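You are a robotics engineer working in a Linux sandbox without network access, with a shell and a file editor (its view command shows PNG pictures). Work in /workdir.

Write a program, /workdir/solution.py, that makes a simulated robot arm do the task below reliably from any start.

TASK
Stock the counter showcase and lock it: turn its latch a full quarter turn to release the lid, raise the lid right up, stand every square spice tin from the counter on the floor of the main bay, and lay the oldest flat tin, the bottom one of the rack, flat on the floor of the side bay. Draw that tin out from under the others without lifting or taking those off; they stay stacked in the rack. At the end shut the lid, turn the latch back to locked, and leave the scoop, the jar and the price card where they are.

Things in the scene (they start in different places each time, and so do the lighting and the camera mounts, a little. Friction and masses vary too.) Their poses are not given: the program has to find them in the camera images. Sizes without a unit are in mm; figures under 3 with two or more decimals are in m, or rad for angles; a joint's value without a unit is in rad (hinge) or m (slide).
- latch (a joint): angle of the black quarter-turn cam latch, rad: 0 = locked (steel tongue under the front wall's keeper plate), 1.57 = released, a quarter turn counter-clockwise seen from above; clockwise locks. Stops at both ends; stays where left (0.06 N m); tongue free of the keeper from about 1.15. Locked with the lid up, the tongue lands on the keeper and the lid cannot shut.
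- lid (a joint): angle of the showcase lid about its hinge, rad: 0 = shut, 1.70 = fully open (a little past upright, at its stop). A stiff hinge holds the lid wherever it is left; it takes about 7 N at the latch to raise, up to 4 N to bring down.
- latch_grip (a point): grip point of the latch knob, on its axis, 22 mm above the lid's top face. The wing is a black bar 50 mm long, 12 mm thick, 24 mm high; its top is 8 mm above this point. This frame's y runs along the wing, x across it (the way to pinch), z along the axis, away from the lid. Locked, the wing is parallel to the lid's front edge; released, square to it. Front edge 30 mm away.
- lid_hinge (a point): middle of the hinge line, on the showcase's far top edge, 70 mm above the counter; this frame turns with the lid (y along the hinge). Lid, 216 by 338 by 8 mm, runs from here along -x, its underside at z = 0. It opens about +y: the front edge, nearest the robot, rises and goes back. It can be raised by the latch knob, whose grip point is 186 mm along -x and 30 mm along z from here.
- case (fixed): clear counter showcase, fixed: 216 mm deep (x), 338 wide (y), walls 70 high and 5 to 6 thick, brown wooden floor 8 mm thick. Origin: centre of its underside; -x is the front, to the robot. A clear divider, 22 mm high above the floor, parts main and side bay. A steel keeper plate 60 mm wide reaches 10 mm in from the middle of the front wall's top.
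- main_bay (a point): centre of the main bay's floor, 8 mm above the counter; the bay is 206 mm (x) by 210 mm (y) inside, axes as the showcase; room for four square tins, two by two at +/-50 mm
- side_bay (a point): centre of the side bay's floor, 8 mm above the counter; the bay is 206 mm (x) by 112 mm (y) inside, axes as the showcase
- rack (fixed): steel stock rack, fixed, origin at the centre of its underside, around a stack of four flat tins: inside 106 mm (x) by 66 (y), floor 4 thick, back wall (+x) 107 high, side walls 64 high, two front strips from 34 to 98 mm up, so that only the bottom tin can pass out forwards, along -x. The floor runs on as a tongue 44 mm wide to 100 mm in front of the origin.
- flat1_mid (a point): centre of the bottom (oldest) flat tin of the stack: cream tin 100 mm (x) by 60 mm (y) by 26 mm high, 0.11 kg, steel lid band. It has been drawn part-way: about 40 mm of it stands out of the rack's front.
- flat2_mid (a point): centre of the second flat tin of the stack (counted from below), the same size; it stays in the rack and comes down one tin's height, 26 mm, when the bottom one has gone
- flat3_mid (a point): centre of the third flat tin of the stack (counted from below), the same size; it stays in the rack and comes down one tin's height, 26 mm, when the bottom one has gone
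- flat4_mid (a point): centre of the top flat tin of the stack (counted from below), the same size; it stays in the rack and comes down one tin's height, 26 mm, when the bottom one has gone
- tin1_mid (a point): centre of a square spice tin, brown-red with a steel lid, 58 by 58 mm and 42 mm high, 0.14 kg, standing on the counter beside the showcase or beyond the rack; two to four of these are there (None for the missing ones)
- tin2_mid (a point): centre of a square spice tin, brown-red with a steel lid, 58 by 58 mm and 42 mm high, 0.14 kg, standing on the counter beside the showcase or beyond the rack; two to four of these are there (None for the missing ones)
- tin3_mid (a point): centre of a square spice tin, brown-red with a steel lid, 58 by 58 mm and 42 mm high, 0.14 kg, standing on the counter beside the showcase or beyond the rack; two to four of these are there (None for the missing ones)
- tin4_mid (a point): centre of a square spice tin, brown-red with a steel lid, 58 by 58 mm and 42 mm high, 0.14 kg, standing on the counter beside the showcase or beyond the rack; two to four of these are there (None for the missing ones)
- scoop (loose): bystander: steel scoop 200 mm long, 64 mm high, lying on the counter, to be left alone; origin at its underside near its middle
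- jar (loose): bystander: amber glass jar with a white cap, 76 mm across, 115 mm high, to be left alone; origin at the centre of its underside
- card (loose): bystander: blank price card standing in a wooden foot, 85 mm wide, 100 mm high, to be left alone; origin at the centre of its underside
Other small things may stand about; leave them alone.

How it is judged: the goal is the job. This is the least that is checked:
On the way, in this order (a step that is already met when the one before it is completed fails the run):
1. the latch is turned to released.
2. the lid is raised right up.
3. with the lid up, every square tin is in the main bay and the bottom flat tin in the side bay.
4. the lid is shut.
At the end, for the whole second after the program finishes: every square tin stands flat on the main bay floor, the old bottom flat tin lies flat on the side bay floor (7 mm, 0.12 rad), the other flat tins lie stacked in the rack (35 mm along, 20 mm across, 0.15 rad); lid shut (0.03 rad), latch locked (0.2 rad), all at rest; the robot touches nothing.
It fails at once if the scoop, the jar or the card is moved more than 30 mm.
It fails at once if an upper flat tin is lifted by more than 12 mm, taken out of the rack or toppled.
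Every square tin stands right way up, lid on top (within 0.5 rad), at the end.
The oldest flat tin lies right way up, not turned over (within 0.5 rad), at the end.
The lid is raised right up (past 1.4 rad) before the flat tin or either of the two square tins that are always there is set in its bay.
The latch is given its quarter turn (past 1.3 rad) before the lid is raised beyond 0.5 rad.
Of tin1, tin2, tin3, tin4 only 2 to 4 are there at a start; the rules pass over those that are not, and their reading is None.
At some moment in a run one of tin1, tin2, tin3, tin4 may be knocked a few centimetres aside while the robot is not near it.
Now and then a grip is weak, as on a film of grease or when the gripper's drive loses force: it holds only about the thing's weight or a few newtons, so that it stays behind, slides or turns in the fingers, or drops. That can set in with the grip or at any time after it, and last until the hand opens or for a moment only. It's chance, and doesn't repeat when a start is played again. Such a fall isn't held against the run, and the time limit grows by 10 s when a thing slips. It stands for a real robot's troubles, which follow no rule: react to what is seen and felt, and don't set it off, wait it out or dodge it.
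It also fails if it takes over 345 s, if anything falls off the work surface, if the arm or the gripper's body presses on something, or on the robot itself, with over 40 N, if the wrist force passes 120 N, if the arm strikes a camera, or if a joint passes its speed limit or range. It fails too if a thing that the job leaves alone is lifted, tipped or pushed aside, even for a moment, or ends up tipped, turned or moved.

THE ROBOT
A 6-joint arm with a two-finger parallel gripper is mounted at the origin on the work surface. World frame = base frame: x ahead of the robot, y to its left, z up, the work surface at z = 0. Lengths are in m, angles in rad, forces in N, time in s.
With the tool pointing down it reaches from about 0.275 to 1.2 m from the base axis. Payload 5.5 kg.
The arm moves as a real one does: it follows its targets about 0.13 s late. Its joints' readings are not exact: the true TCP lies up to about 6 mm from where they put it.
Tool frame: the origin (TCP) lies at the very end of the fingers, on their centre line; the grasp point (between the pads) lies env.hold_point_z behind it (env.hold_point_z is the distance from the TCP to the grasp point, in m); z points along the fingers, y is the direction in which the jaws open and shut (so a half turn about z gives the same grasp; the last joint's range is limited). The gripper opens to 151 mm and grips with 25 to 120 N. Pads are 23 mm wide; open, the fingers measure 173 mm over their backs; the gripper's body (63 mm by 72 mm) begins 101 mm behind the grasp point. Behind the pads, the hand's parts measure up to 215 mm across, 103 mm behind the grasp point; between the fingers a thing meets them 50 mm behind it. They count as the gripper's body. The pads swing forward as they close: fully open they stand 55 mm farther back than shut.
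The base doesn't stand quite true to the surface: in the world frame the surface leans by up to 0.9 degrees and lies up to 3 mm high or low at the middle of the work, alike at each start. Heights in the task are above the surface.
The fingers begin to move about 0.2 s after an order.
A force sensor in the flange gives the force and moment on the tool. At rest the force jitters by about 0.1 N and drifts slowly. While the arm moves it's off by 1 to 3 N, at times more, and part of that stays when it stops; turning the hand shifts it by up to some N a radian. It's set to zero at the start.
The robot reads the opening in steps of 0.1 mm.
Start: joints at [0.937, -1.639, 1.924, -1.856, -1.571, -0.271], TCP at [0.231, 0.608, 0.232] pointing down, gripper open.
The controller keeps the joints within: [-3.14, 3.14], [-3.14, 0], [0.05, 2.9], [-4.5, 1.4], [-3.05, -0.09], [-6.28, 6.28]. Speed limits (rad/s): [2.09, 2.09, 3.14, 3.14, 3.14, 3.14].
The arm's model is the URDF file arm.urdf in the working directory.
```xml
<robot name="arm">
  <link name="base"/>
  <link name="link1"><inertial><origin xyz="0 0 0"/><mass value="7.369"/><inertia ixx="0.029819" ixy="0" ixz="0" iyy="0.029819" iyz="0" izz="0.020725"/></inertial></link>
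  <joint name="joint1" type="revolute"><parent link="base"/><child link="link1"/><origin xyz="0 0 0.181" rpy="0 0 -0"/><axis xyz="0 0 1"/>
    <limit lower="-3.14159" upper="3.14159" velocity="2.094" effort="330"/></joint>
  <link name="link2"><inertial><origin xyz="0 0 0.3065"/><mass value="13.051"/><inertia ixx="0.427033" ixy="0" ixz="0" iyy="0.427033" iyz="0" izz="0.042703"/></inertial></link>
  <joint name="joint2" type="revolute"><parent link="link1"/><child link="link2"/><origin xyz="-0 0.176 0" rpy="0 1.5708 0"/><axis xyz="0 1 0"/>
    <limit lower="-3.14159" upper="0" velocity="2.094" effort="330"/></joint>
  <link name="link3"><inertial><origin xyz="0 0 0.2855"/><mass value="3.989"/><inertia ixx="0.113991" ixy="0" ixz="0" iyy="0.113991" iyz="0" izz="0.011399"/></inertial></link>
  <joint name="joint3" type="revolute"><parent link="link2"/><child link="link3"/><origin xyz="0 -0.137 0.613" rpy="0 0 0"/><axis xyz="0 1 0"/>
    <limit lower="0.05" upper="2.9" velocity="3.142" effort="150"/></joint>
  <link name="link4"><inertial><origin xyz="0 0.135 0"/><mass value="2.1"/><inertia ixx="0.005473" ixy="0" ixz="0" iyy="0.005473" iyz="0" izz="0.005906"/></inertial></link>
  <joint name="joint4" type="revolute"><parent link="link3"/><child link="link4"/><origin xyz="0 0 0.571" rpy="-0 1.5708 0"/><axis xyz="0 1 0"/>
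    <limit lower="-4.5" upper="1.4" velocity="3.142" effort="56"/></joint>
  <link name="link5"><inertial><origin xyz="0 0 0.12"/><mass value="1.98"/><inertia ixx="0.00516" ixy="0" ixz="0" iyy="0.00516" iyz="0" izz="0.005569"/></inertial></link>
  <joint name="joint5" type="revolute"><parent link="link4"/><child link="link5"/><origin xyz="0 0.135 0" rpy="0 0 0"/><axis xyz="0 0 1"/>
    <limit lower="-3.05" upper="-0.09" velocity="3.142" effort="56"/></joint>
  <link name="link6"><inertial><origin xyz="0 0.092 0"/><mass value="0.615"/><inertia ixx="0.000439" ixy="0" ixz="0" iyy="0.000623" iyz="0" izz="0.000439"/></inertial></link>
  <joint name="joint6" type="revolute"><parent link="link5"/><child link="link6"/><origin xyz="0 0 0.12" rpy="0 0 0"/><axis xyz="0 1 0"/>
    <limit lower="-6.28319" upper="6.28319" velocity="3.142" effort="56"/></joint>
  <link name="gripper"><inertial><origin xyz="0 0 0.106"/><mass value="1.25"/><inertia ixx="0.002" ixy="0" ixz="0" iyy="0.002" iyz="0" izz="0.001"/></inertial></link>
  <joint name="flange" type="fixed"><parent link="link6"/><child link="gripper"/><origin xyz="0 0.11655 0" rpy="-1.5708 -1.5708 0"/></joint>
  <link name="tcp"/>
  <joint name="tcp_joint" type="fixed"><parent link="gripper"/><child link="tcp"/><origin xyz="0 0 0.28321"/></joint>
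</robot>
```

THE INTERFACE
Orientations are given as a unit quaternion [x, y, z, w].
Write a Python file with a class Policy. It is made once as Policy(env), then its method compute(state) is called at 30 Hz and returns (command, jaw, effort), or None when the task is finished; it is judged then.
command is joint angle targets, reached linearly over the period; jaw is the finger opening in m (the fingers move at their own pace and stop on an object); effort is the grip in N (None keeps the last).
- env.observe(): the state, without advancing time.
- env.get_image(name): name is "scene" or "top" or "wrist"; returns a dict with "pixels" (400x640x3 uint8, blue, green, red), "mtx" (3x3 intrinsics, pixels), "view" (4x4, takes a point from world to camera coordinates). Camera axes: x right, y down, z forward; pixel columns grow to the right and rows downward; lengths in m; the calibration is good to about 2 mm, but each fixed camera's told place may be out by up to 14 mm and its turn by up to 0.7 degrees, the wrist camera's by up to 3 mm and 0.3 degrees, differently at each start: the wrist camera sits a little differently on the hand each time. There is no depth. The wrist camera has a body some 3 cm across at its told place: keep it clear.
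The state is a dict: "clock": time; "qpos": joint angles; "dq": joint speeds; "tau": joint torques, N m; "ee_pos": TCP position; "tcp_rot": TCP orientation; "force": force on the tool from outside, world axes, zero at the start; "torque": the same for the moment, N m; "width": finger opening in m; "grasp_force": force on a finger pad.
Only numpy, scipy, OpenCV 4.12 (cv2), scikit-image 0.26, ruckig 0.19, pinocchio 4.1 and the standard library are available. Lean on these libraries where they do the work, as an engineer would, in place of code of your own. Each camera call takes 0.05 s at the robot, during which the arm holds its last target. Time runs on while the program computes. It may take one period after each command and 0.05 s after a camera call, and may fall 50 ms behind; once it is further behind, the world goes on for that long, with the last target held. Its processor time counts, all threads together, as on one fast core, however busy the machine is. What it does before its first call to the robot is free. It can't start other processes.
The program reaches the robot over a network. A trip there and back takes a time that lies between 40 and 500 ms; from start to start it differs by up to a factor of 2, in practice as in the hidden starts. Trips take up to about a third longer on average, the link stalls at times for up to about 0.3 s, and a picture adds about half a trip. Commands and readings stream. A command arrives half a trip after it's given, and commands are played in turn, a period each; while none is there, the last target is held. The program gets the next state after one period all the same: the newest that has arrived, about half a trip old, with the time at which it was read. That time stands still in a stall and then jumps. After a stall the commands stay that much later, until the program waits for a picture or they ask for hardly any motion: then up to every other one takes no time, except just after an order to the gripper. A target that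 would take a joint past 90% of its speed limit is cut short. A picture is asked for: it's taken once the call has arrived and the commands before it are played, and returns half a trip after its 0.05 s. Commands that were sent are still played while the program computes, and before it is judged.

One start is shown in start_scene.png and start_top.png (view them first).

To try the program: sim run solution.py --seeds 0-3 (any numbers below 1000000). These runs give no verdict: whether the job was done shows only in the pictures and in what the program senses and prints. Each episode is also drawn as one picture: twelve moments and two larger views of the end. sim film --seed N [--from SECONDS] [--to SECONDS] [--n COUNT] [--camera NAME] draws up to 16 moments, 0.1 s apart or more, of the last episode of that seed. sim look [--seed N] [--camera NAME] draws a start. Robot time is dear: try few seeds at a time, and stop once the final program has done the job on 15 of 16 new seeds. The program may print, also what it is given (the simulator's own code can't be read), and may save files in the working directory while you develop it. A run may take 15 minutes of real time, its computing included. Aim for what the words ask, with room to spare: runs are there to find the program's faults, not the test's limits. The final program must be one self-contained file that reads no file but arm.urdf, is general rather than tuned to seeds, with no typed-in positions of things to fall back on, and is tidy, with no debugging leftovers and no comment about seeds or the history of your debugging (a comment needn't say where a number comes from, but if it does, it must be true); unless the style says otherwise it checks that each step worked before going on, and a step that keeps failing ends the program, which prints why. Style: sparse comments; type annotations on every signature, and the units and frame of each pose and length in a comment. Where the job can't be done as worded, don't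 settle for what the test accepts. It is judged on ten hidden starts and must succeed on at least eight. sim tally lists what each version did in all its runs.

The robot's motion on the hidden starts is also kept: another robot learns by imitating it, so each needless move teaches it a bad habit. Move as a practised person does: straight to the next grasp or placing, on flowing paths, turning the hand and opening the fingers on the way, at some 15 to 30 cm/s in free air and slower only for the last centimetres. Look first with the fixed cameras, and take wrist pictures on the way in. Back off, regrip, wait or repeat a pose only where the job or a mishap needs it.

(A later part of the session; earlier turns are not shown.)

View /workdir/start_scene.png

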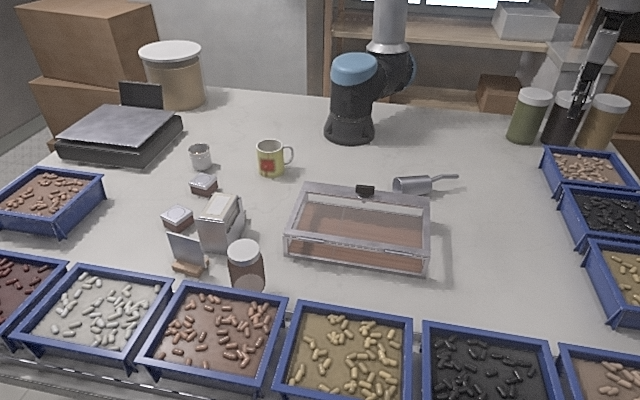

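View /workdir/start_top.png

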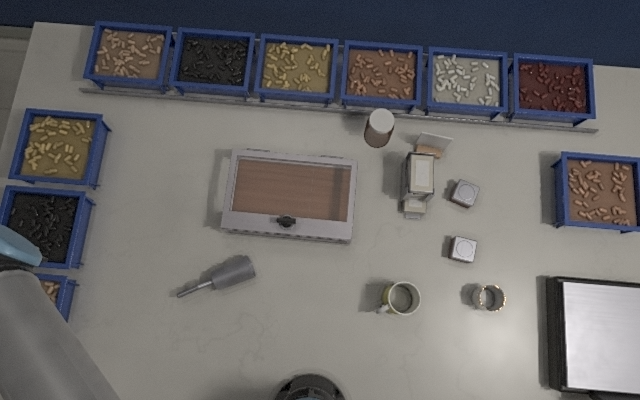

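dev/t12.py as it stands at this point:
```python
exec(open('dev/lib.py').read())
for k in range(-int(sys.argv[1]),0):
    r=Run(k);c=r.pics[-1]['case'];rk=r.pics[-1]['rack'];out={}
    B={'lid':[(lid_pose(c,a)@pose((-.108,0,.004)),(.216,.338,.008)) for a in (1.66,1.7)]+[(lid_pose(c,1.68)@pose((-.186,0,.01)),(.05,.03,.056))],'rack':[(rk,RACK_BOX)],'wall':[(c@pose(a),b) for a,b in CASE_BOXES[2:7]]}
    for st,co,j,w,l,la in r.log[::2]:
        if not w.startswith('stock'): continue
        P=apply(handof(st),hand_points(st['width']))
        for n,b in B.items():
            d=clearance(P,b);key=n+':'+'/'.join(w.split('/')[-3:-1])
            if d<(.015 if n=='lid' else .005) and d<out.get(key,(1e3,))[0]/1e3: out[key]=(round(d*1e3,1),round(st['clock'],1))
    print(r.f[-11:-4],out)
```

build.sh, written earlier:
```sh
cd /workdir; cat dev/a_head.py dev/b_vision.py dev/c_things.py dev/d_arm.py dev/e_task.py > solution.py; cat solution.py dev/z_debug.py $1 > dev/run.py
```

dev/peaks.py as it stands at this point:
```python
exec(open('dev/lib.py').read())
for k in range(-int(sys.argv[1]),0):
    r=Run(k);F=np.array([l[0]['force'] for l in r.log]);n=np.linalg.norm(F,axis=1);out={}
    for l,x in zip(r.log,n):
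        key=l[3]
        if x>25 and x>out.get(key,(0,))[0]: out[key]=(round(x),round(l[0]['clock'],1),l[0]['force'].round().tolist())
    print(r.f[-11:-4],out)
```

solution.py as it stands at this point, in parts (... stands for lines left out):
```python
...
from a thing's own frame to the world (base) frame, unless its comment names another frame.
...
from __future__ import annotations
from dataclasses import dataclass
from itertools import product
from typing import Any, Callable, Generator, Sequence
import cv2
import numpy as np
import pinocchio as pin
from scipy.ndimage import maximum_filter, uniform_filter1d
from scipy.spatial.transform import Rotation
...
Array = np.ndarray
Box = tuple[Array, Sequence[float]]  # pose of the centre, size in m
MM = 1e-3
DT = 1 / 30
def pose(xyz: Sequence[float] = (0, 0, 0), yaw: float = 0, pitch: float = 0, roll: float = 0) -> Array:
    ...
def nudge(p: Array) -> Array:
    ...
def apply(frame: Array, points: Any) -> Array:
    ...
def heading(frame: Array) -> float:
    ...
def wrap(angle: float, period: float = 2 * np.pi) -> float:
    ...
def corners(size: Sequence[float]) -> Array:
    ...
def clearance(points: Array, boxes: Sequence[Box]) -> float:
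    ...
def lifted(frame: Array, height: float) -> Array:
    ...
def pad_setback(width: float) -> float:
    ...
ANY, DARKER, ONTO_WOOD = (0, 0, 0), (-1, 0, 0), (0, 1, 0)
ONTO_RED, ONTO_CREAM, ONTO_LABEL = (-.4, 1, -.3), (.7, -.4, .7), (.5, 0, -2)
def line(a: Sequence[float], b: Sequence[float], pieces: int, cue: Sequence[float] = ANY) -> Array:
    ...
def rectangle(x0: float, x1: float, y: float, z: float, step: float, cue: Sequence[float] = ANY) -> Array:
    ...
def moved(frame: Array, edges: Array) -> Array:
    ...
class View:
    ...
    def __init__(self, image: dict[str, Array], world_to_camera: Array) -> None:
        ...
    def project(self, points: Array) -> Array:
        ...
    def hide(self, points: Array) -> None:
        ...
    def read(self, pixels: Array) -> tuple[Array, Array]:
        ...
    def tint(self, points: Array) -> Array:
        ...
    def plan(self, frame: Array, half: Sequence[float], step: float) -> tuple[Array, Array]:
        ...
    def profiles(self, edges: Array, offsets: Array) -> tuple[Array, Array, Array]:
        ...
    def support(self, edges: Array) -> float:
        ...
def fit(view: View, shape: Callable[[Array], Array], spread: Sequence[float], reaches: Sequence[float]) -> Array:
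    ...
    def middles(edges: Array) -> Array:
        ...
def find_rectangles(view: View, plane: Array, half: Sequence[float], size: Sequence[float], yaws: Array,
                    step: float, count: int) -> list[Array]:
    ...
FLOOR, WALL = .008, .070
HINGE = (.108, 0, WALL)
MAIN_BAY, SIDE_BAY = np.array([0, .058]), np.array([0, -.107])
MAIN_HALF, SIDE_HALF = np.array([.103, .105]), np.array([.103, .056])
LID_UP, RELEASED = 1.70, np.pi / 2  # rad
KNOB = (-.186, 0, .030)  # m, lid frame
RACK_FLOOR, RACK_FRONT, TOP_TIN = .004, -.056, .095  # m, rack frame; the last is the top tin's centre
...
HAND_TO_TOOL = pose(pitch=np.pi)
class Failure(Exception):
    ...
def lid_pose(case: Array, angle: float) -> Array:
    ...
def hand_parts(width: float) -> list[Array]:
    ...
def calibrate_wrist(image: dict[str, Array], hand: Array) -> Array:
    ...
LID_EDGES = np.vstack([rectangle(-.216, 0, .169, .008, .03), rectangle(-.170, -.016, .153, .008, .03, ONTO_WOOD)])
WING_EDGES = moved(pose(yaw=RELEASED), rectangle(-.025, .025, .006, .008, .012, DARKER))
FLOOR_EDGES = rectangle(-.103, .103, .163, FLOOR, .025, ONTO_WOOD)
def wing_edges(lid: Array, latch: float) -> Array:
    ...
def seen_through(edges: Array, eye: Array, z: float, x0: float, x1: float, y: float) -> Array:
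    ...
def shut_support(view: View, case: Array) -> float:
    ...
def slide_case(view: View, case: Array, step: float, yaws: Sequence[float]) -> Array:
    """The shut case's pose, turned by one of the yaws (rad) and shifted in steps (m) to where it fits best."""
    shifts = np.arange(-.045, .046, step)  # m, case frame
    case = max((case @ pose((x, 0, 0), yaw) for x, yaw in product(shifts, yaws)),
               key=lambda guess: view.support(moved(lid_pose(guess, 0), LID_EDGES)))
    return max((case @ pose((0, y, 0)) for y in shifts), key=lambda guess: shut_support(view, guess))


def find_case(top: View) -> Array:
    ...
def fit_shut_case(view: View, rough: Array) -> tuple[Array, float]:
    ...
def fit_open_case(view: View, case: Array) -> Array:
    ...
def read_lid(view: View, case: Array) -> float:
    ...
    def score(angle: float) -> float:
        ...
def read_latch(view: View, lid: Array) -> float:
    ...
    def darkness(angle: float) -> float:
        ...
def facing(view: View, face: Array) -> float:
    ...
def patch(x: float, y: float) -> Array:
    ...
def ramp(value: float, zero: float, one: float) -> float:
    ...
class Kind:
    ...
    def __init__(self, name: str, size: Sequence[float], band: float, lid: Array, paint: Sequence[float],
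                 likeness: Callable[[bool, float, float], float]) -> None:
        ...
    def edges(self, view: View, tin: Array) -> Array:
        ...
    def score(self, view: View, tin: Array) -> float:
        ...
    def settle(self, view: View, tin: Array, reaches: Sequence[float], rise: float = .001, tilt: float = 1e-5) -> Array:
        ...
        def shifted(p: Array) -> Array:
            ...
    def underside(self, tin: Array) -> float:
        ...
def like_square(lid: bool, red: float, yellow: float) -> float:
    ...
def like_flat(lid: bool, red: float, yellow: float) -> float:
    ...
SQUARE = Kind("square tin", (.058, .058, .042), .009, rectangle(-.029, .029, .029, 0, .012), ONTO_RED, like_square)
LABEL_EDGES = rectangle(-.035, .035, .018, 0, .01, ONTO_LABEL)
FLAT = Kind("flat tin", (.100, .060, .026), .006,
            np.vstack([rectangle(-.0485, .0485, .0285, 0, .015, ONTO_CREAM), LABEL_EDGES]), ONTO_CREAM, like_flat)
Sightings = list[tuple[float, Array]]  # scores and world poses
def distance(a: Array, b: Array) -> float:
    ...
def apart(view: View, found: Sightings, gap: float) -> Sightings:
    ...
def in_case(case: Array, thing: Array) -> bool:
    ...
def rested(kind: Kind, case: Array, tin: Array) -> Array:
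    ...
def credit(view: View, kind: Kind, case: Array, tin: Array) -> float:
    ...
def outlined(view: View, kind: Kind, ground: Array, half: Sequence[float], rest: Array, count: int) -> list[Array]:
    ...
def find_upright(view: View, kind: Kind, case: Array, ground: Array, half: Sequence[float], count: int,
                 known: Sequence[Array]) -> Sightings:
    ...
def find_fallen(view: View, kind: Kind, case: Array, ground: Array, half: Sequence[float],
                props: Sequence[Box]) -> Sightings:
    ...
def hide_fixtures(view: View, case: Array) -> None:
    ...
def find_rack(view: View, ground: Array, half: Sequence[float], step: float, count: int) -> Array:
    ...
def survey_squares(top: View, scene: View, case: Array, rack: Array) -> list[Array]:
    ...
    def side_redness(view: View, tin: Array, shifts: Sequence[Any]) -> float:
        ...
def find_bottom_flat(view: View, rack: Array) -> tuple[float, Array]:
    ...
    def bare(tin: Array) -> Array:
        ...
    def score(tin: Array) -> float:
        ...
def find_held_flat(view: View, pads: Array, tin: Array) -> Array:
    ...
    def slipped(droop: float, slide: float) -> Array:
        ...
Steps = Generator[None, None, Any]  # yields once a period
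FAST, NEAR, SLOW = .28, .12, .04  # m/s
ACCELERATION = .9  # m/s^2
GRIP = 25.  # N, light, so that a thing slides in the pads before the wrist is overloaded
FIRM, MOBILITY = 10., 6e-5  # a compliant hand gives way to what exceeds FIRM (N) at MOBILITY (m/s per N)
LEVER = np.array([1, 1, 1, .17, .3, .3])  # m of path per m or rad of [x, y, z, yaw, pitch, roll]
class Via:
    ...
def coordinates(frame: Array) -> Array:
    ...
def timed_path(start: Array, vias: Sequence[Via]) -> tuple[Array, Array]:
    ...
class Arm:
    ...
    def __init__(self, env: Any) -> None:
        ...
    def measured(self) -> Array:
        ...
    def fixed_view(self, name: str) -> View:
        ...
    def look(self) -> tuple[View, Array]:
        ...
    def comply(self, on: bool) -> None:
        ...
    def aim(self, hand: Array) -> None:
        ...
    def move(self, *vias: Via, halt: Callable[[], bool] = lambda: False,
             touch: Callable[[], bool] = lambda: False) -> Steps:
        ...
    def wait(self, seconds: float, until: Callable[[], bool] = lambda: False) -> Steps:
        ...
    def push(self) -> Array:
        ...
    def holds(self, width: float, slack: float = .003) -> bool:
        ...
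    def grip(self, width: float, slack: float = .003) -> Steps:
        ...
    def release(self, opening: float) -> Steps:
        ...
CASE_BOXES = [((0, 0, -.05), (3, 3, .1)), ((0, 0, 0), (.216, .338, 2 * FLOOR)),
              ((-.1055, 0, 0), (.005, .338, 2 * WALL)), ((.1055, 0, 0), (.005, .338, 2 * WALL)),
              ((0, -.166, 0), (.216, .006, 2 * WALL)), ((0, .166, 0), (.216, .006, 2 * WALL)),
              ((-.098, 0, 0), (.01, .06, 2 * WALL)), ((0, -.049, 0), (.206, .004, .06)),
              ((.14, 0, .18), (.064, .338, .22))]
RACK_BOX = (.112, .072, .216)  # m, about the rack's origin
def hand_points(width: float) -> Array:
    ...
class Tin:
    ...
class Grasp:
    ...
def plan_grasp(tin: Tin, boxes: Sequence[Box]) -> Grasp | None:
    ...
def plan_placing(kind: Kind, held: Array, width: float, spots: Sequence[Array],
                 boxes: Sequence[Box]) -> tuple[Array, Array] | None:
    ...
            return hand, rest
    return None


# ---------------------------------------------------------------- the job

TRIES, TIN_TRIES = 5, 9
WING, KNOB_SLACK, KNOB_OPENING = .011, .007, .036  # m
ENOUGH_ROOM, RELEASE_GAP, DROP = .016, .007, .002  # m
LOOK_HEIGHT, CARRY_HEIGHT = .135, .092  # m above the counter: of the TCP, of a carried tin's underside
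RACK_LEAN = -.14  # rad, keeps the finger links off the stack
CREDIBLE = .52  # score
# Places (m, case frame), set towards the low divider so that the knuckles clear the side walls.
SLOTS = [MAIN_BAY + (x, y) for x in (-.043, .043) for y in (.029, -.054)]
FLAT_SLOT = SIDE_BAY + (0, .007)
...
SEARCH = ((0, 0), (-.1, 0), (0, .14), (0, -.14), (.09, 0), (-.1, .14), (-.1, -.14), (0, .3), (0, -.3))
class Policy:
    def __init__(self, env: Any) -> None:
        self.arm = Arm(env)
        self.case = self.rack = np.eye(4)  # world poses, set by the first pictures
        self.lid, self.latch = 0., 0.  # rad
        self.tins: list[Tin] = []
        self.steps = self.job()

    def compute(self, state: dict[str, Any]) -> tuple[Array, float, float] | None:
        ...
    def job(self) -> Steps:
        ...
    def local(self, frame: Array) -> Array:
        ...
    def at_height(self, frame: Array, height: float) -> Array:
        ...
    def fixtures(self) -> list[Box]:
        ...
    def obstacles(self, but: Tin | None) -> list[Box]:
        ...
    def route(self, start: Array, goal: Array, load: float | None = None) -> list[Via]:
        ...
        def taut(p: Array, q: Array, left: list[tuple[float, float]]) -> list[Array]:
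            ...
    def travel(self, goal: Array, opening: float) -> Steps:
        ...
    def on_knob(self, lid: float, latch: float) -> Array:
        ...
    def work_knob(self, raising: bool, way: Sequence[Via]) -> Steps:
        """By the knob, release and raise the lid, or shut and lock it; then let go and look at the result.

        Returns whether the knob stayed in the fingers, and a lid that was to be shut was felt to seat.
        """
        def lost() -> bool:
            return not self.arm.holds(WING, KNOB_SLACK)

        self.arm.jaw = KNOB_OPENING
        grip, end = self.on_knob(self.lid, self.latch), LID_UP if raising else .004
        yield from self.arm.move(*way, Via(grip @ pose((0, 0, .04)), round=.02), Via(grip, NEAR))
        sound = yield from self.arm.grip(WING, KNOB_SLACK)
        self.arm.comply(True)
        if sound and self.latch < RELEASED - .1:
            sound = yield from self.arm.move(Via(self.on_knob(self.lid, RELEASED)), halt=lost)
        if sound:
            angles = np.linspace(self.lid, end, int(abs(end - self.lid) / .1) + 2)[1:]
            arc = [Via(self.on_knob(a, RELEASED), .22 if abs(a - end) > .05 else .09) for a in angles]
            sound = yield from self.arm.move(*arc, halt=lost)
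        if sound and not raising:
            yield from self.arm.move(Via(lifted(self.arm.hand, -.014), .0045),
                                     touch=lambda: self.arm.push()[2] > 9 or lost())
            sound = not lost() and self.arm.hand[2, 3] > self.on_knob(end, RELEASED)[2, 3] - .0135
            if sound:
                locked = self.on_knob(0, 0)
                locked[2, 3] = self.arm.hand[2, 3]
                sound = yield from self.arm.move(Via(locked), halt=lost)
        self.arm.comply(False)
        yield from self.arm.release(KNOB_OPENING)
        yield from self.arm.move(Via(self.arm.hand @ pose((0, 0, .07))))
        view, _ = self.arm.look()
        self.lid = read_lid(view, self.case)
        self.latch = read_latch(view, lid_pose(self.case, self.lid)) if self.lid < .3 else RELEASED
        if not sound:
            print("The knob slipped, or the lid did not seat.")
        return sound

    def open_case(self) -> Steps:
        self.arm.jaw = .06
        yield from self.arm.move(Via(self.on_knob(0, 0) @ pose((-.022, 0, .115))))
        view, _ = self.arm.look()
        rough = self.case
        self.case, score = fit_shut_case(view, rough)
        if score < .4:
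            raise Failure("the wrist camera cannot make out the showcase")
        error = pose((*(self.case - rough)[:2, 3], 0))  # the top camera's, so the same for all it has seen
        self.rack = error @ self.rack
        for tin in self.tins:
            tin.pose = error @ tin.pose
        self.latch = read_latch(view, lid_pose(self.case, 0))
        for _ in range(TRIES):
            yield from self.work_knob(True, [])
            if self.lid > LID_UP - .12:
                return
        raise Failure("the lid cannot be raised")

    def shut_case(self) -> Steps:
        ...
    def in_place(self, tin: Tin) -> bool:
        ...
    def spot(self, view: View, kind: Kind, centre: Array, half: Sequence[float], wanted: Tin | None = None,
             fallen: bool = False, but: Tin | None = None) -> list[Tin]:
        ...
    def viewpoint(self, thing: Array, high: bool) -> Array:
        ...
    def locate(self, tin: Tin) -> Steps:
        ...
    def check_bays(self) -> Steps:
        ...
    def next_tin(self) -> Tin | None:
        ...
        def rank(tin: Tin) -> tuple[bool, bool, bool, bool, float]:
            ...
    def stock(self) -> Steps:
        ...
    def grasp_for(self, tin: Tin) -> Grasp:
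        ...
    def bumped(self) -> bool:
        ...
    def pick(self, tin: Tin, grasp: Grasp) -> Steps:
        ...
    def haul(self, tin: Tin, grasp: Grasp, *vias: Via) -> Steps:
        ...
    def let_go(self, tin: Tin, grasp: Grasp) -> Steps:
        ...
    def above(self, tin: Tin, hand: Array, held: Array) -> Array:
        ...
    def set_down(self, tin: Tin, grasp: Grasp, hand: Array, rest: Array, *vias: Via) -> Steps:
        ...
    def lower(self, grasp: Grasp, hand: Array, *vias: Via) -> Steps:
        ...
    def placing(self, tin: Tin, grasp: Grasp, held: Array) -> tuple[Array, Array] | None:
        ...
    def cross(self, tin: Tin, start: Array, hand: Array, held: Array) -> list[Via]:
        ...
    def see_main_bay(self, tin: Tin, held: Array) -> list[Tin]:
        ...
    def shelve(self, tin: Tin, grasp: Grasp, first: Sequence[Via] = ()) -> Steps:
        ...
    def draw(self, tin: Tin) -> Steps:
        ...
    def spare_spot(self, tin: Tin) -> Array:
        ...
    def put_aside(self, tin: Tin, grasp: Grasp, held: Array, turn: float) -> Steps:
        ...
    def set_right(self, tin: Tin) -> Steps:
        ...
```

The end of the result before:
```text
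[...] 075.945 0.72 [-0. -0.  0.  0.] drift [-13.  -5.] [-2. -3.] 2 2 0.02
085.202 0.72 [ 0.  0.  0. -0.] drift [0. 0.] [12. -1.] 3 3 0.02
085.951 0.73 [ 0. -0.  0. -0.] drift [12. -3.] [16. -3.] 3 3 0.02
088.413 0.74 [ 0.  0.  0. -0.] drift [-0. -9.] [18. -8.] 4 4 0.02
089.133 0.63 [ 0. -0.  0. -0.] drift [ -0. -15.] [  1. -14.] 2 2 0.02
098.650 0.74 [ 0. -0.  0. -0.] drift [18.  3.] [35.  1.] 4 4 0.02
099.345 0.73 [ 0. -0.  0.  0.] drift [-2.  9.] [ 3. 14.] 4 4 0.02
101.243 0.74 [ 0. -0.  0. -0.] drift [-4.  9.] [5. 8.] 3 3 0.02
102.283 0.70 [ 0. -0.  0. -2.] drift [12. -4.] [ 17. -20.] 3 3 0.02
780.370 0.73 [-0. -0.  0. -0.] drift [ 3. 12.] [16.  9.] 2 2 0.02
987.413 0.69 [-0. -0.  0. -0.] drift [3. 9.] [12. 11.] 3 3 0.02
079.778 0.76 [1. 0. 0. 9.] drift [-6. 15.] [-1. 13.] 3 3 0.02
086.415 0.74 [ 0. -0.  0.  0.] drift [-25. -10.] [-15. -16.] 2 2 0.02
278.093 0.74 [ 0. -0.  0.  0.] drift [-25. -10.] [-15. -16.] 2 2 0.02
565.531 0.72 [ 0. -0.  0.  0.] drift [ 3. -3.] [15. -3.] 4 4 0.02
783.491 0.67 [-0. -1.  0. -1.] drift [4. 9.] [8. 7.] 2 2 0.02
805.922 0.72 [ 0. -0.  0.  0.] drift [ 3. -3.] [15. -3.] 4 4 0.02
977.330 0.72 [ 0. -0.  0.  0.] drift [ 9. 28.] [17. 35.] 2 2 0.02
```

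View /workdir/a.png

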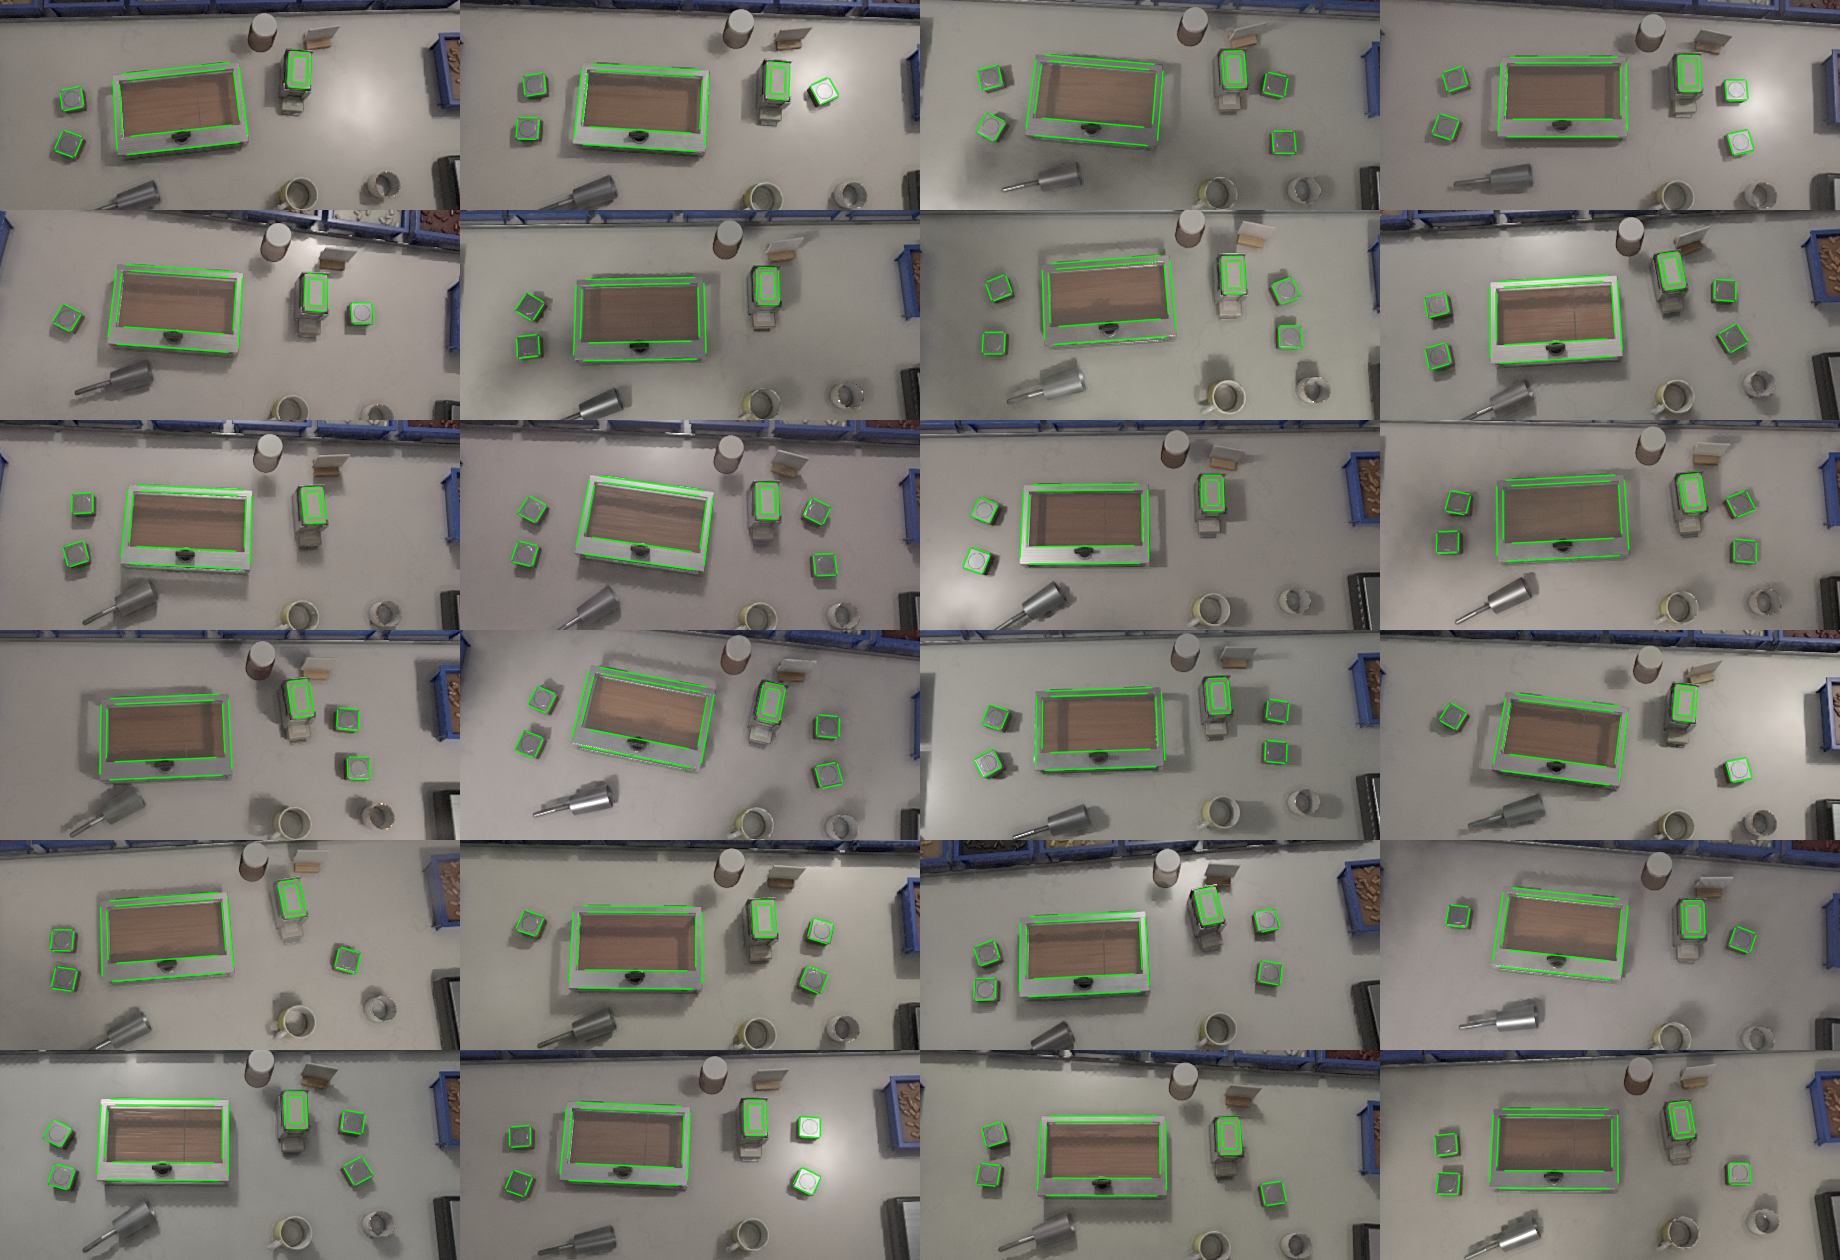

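```bash
cd /workdir; python3 - <<'E'
exec(open('dev/ed.py').read())
ed('c_things','np.arange(-.045, .046, step)','np.arange(-.054, .055, step)')
ed('e_task','= .011, .007, .036','= .011, .005, .036',
'''            return not self.arm.holds(WING, KNOB_SLACK)

''','''            return not self.arm.holds(WING, KNOB_SLACK)

        def amiss() -> bool:
            return lost() or bool(np.linalg.norm(self.arm.push()) > 60)

''',
'''RELEASED)), halt=lost)''','''RELEASED)), halt=amiss)''',
'''*arc, halt=lost)''','''*arc, halt=amiss)''',
'''        yield from self.arm.move(Via(self.on_knob(0, 0) @ pose((-.022, 0, .115))))
        view, _ = self.arm.look()
        rough = self.case
        self.case, score = fit_shut_case(view, rough)
        if score < .4:
            raise Failure("the wrist camera cannot make out the showcase")
''','''        rough = self.case
        for offset in ((-.022, 0, .115), (-.05, .04, .15), (0, -.03, .15)):  # m, hand frame, from the knob
            yield from self.arm.move(Via(self.on_knob(0, 0) @ pose(offset)))
            case, score = fit_shut_case(self.arm.look()[0], rough)
            if score > CREDIBLE:
                break
        else:
            raise Failure("the wrist camera cannot make out the showcase")
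        self.case = case
''',
'''        self.latch = read_latch(view, lid_pose(self.case, 0))
''','',
'''0., 0.  # rad''','''0., 0.  # rad: shut and locked''')
E
sh dev/build.sh; awk 'length>120{print FILENAME": "FNR": "length}' solution.py; sim run dev/run.py --seeds 301,410 | grep -v drawn; python3 dev/peaks.py 2;  python3 dev/t12.py 2; python3 -c "
exec(open('dev/lib.py').read()); ends(2); story(Run(-1).f,'a.png'); story(Run(-2).f,'b.png')"
```

View /workdir/m.png

```text
seed 301: ran (61.75 s, 4.34 s of it while the program computed)
  peaks (forces smoothed over 0.04 s; joint_speed as a share of its limit): {'wrist_N': 30.95, 'joint_speed': 0.52}
  printed:
    Missed a square tin.
    Done: 2 square tins and the flat tin are locked in the showcase.
    data/r_1799224369.663.pkl case [ 0.5339  0.0982  0.0035  0.0873 -0.002   0.0034] [('s', [-45.0, 86.0, 29.0], 1), ('s', [-45.0, 4.0, 28.0], 2), ('f', [-0.0, -99.0, 22.0], 1)] lid 0.000 latch 0.00
    pics 4:open_case 10:work_knob 13:locate 16:bay 19:locate 20:locate 28:locate 30:locate 31:locate 34:locate 36:locate 41:bay 44:draw 48:shelve 52:check_bays 60:work_knob
    events []
seed 410: ran (42.94 s, 0.93 s of it while the program computed)
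  peaks (forces smoothed over 0.04 s; joint_speed as a share of its limit): {'wrist_N': 33.8, 'joint_speed': 0.52}
  printed:
    Done: 2 square tins and the flat tin are locked in the showcase.
    data/r_1799224340.837.pkl case [ 0.5347  0.1249  0.0021 -0.0075 -0.0044  0.0065] [('s', [-43.0, 88.0, 29.0], 1), ('s', [-44.0, 6.0, 29.0], 1), ('f', [-1.0, -98.0, 22.0], 1)] lid 0.019 latch 0.00
    pics 3:open_case 10:work_knob 12:locate 16:bay 19:locate 22:bay 26:draw 29:shelve 33:check_bays 42:work_knob
    events []
2 run
340.837 {'open_case/work_knob/move': (39, 4.8, [-23.0, 2.0, 31.0]), 'shut_case/work_knob/move': (27, 38.9, [-11.0, -9.0, 23.0])}
369.663 {'shut_case/work_knob/move': (30, 57.7, [-14.0, -6.0, 26.0])}
340.837 {}
369.663 {}
```

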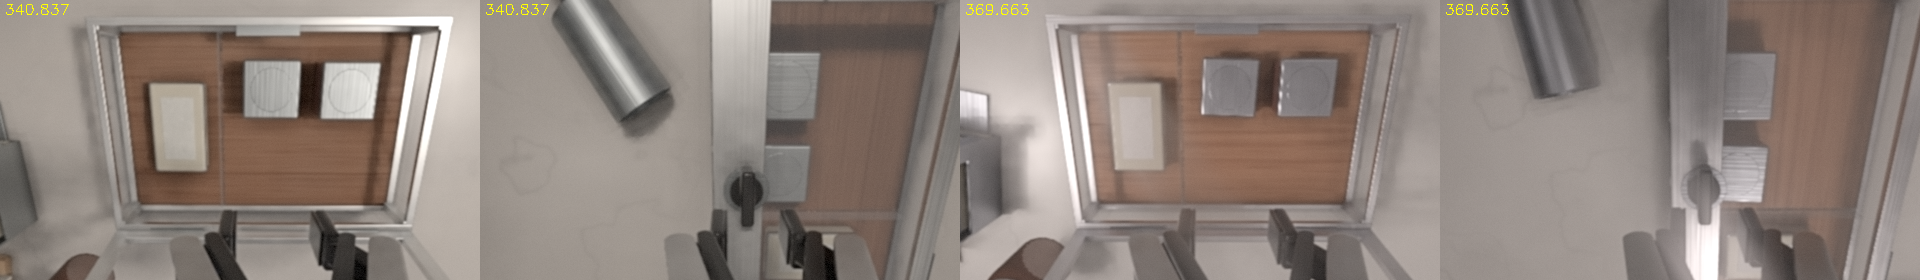

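View /workdir/a.png

```bash
cd /workdir; cat > dev/t18.py <<'E'
exec(open('dev/lib.py').read());np.set_printoptions(precision=3)
r=Run('369.663');O=[]
for i in range(7,14):
    p=r.pics[i];v=r.view(i);c=p['case'];g=c@pose((*apply(np.linalg.inv(c),v.hand[:3,3])[:2],.004))
    F=find_upright(v,SQUARE,c,g,(.12,.19),6,[])
    o=p['pixels'].copy()
    for s,t in F[:2]:
        print(i,'%.2f'%s,'score %.2f support %.2f'%(SQUARE.score(v,t),v.support(moved(t,SQUARE.edges(v,t)))),apply(np.linalg.inv(c),t[:3,3]),[(k,round(facing(v,t@f),2),v.tint(apply(t,SQUARE.patches[k]))) for k,f in enumerate(SQUARE.faces) if facing(v,t@f)>.1])
    O.append(o)
sheet(O,3,'b.png')
E
python3 dev/t18.py
```

View /workdir/b.png

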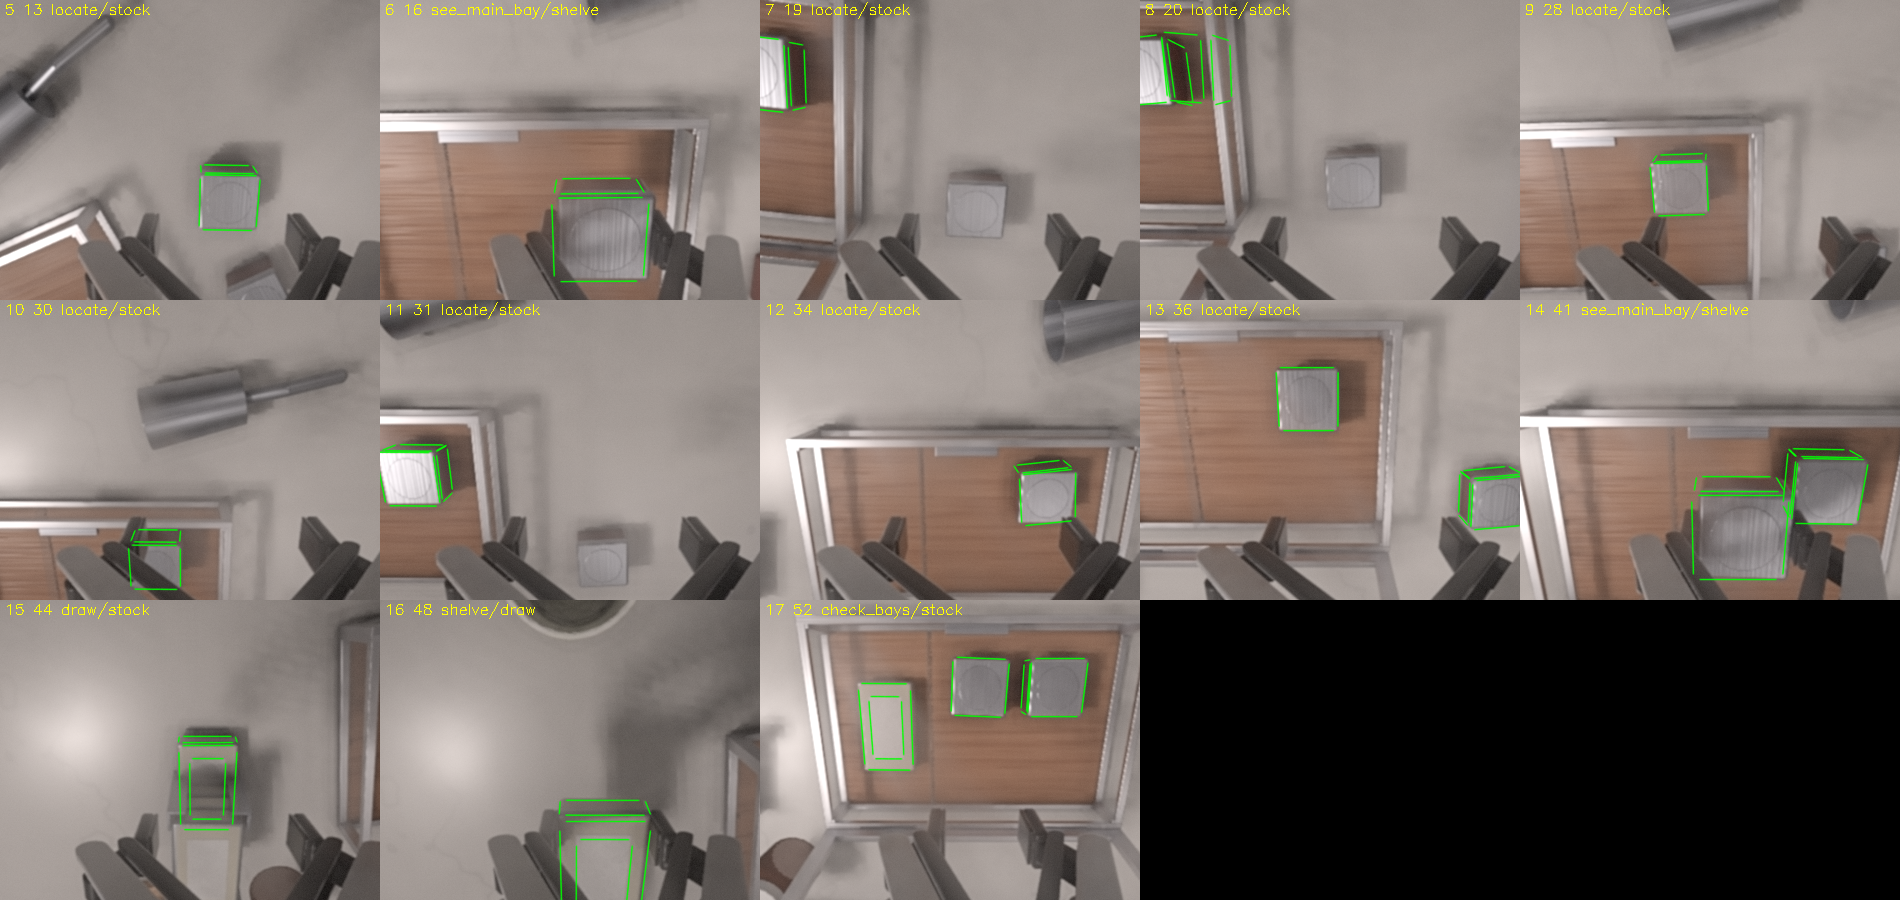

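```text
7 0.55 score 0.57 support 0.65 [0.064 0.293 0.021] [(0, 0.93, array([ 0.558, -0.021, -0.036], dtype=float32)), (3, 0.28, array([ 0.361,  0.038, -0.003], dtype=float32))]
7 0.51 score 0.51 support 0.51 [-0.045  0.105  0.029] [(0, 0.9, array([ 0.752, -0.028, -0.043], dtype=float32)), (2, 0.35, array([0.267, 0.153, 0.059], dtype=float32))]
8 0.49 score 0.57 support 0.64 [0.061 0.292 0.021] [(0, 0.95, array([ 0.561, -0.02 , -0.035], dtype=float32)), (3, 0.21, array([0.359, 0.034, 0.002], dtype=float32))]
8 0.46 score 0.46 support 0.51 [-0.045  0.106  0.029] [(0, 0.9, array([ 0.715, -0.026, -0.042], dtype=float32)), (2, 0.34, array([0.261, 0.167, 0.078], dtype=float32))]
9 0.64 score 0.64 support 0.64 [-0.043  0.087  0.029] [(0, 0.94, array([ 0.427,  0.005, -0.03 ], dtype=float32)), (3, 0.22, array([0.291, 0.096, 0.024], dtype=float32))]
9 0.32 score 0.32 support 0.45 [-0.083  0.122  0.029] [(0, 0.98, array([0.298, 0.103, 0.037], dtype=float32))]
10 0.71 score 0.71 support 0.71 [-0.044  0.087  0.029] [(0, 0.85, array([ 0.391, -0.015, -0.04 ], dtype=float32)), (3, 0.44, array([0.239, 0.117, 0.028], dtype=float32))]
10 0.39 score 0.39 support 0.53 [-0.072 -0.004  0.029] [(0, 0.84, array([0.389, 0.03 , 0.011], dtype=float32)), (2, 0.3, array([0.36 , 0.125, 0.067], dtype=float32)), (3, 0.32, array([0.373, 0.11 , 0.059], dtype=float32))]
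11 0.59 score 0.59 support 0.59 [-0.043  0.088  0.029] [(0, 0.87, array([ 0.754, -0.025, -0.043], dtype=float32)), (2, 0.29, array([0.243, 0.136, 0.009], dtype=float32)), (3, 0.25, array([0.306, 0.094, 0.007], dtype=float32))]
11 0.44 score 0.51 support 0.63 [0.065 0.292 0.021] [(0, 0.86, array([ 0.496, -0.02 , -0.036], dtype=float32)), (3, 0.44, array([ 0.339,  0.035, -0.   ], dtype=float32))]
12 0.69 score 0.69 support 0.69 [-0.043  0.087  0.029] [(0, 0.91, array([ 0.522, -0.018, -0.042], dtype=float32)), (3, 0.24, array([0.217, 0.181, 0.054], dtype=float32)), (4, 0.18, array([0.279, 0.23 , 0.1  ], dtype=float32))]
13 0.86 score 0.86 support 0.86 [-0.045  0.087  0.029] [(0, 1.0, array([ 0.446, -0.01 , -0.037], dtype=float32))]
13 0.62 score 0.62 support 0.66 [0.064 0.292 0.021] [(0, 0.84, array([ 0.458, -0.022, -0.041], dtype=float32)), (3, 0.29, array([0.309, 0.054, 0.004], dtype=float32)), (4, 0.31, array([0.325, 0.13 , 0.013], dtype=float32))]
```

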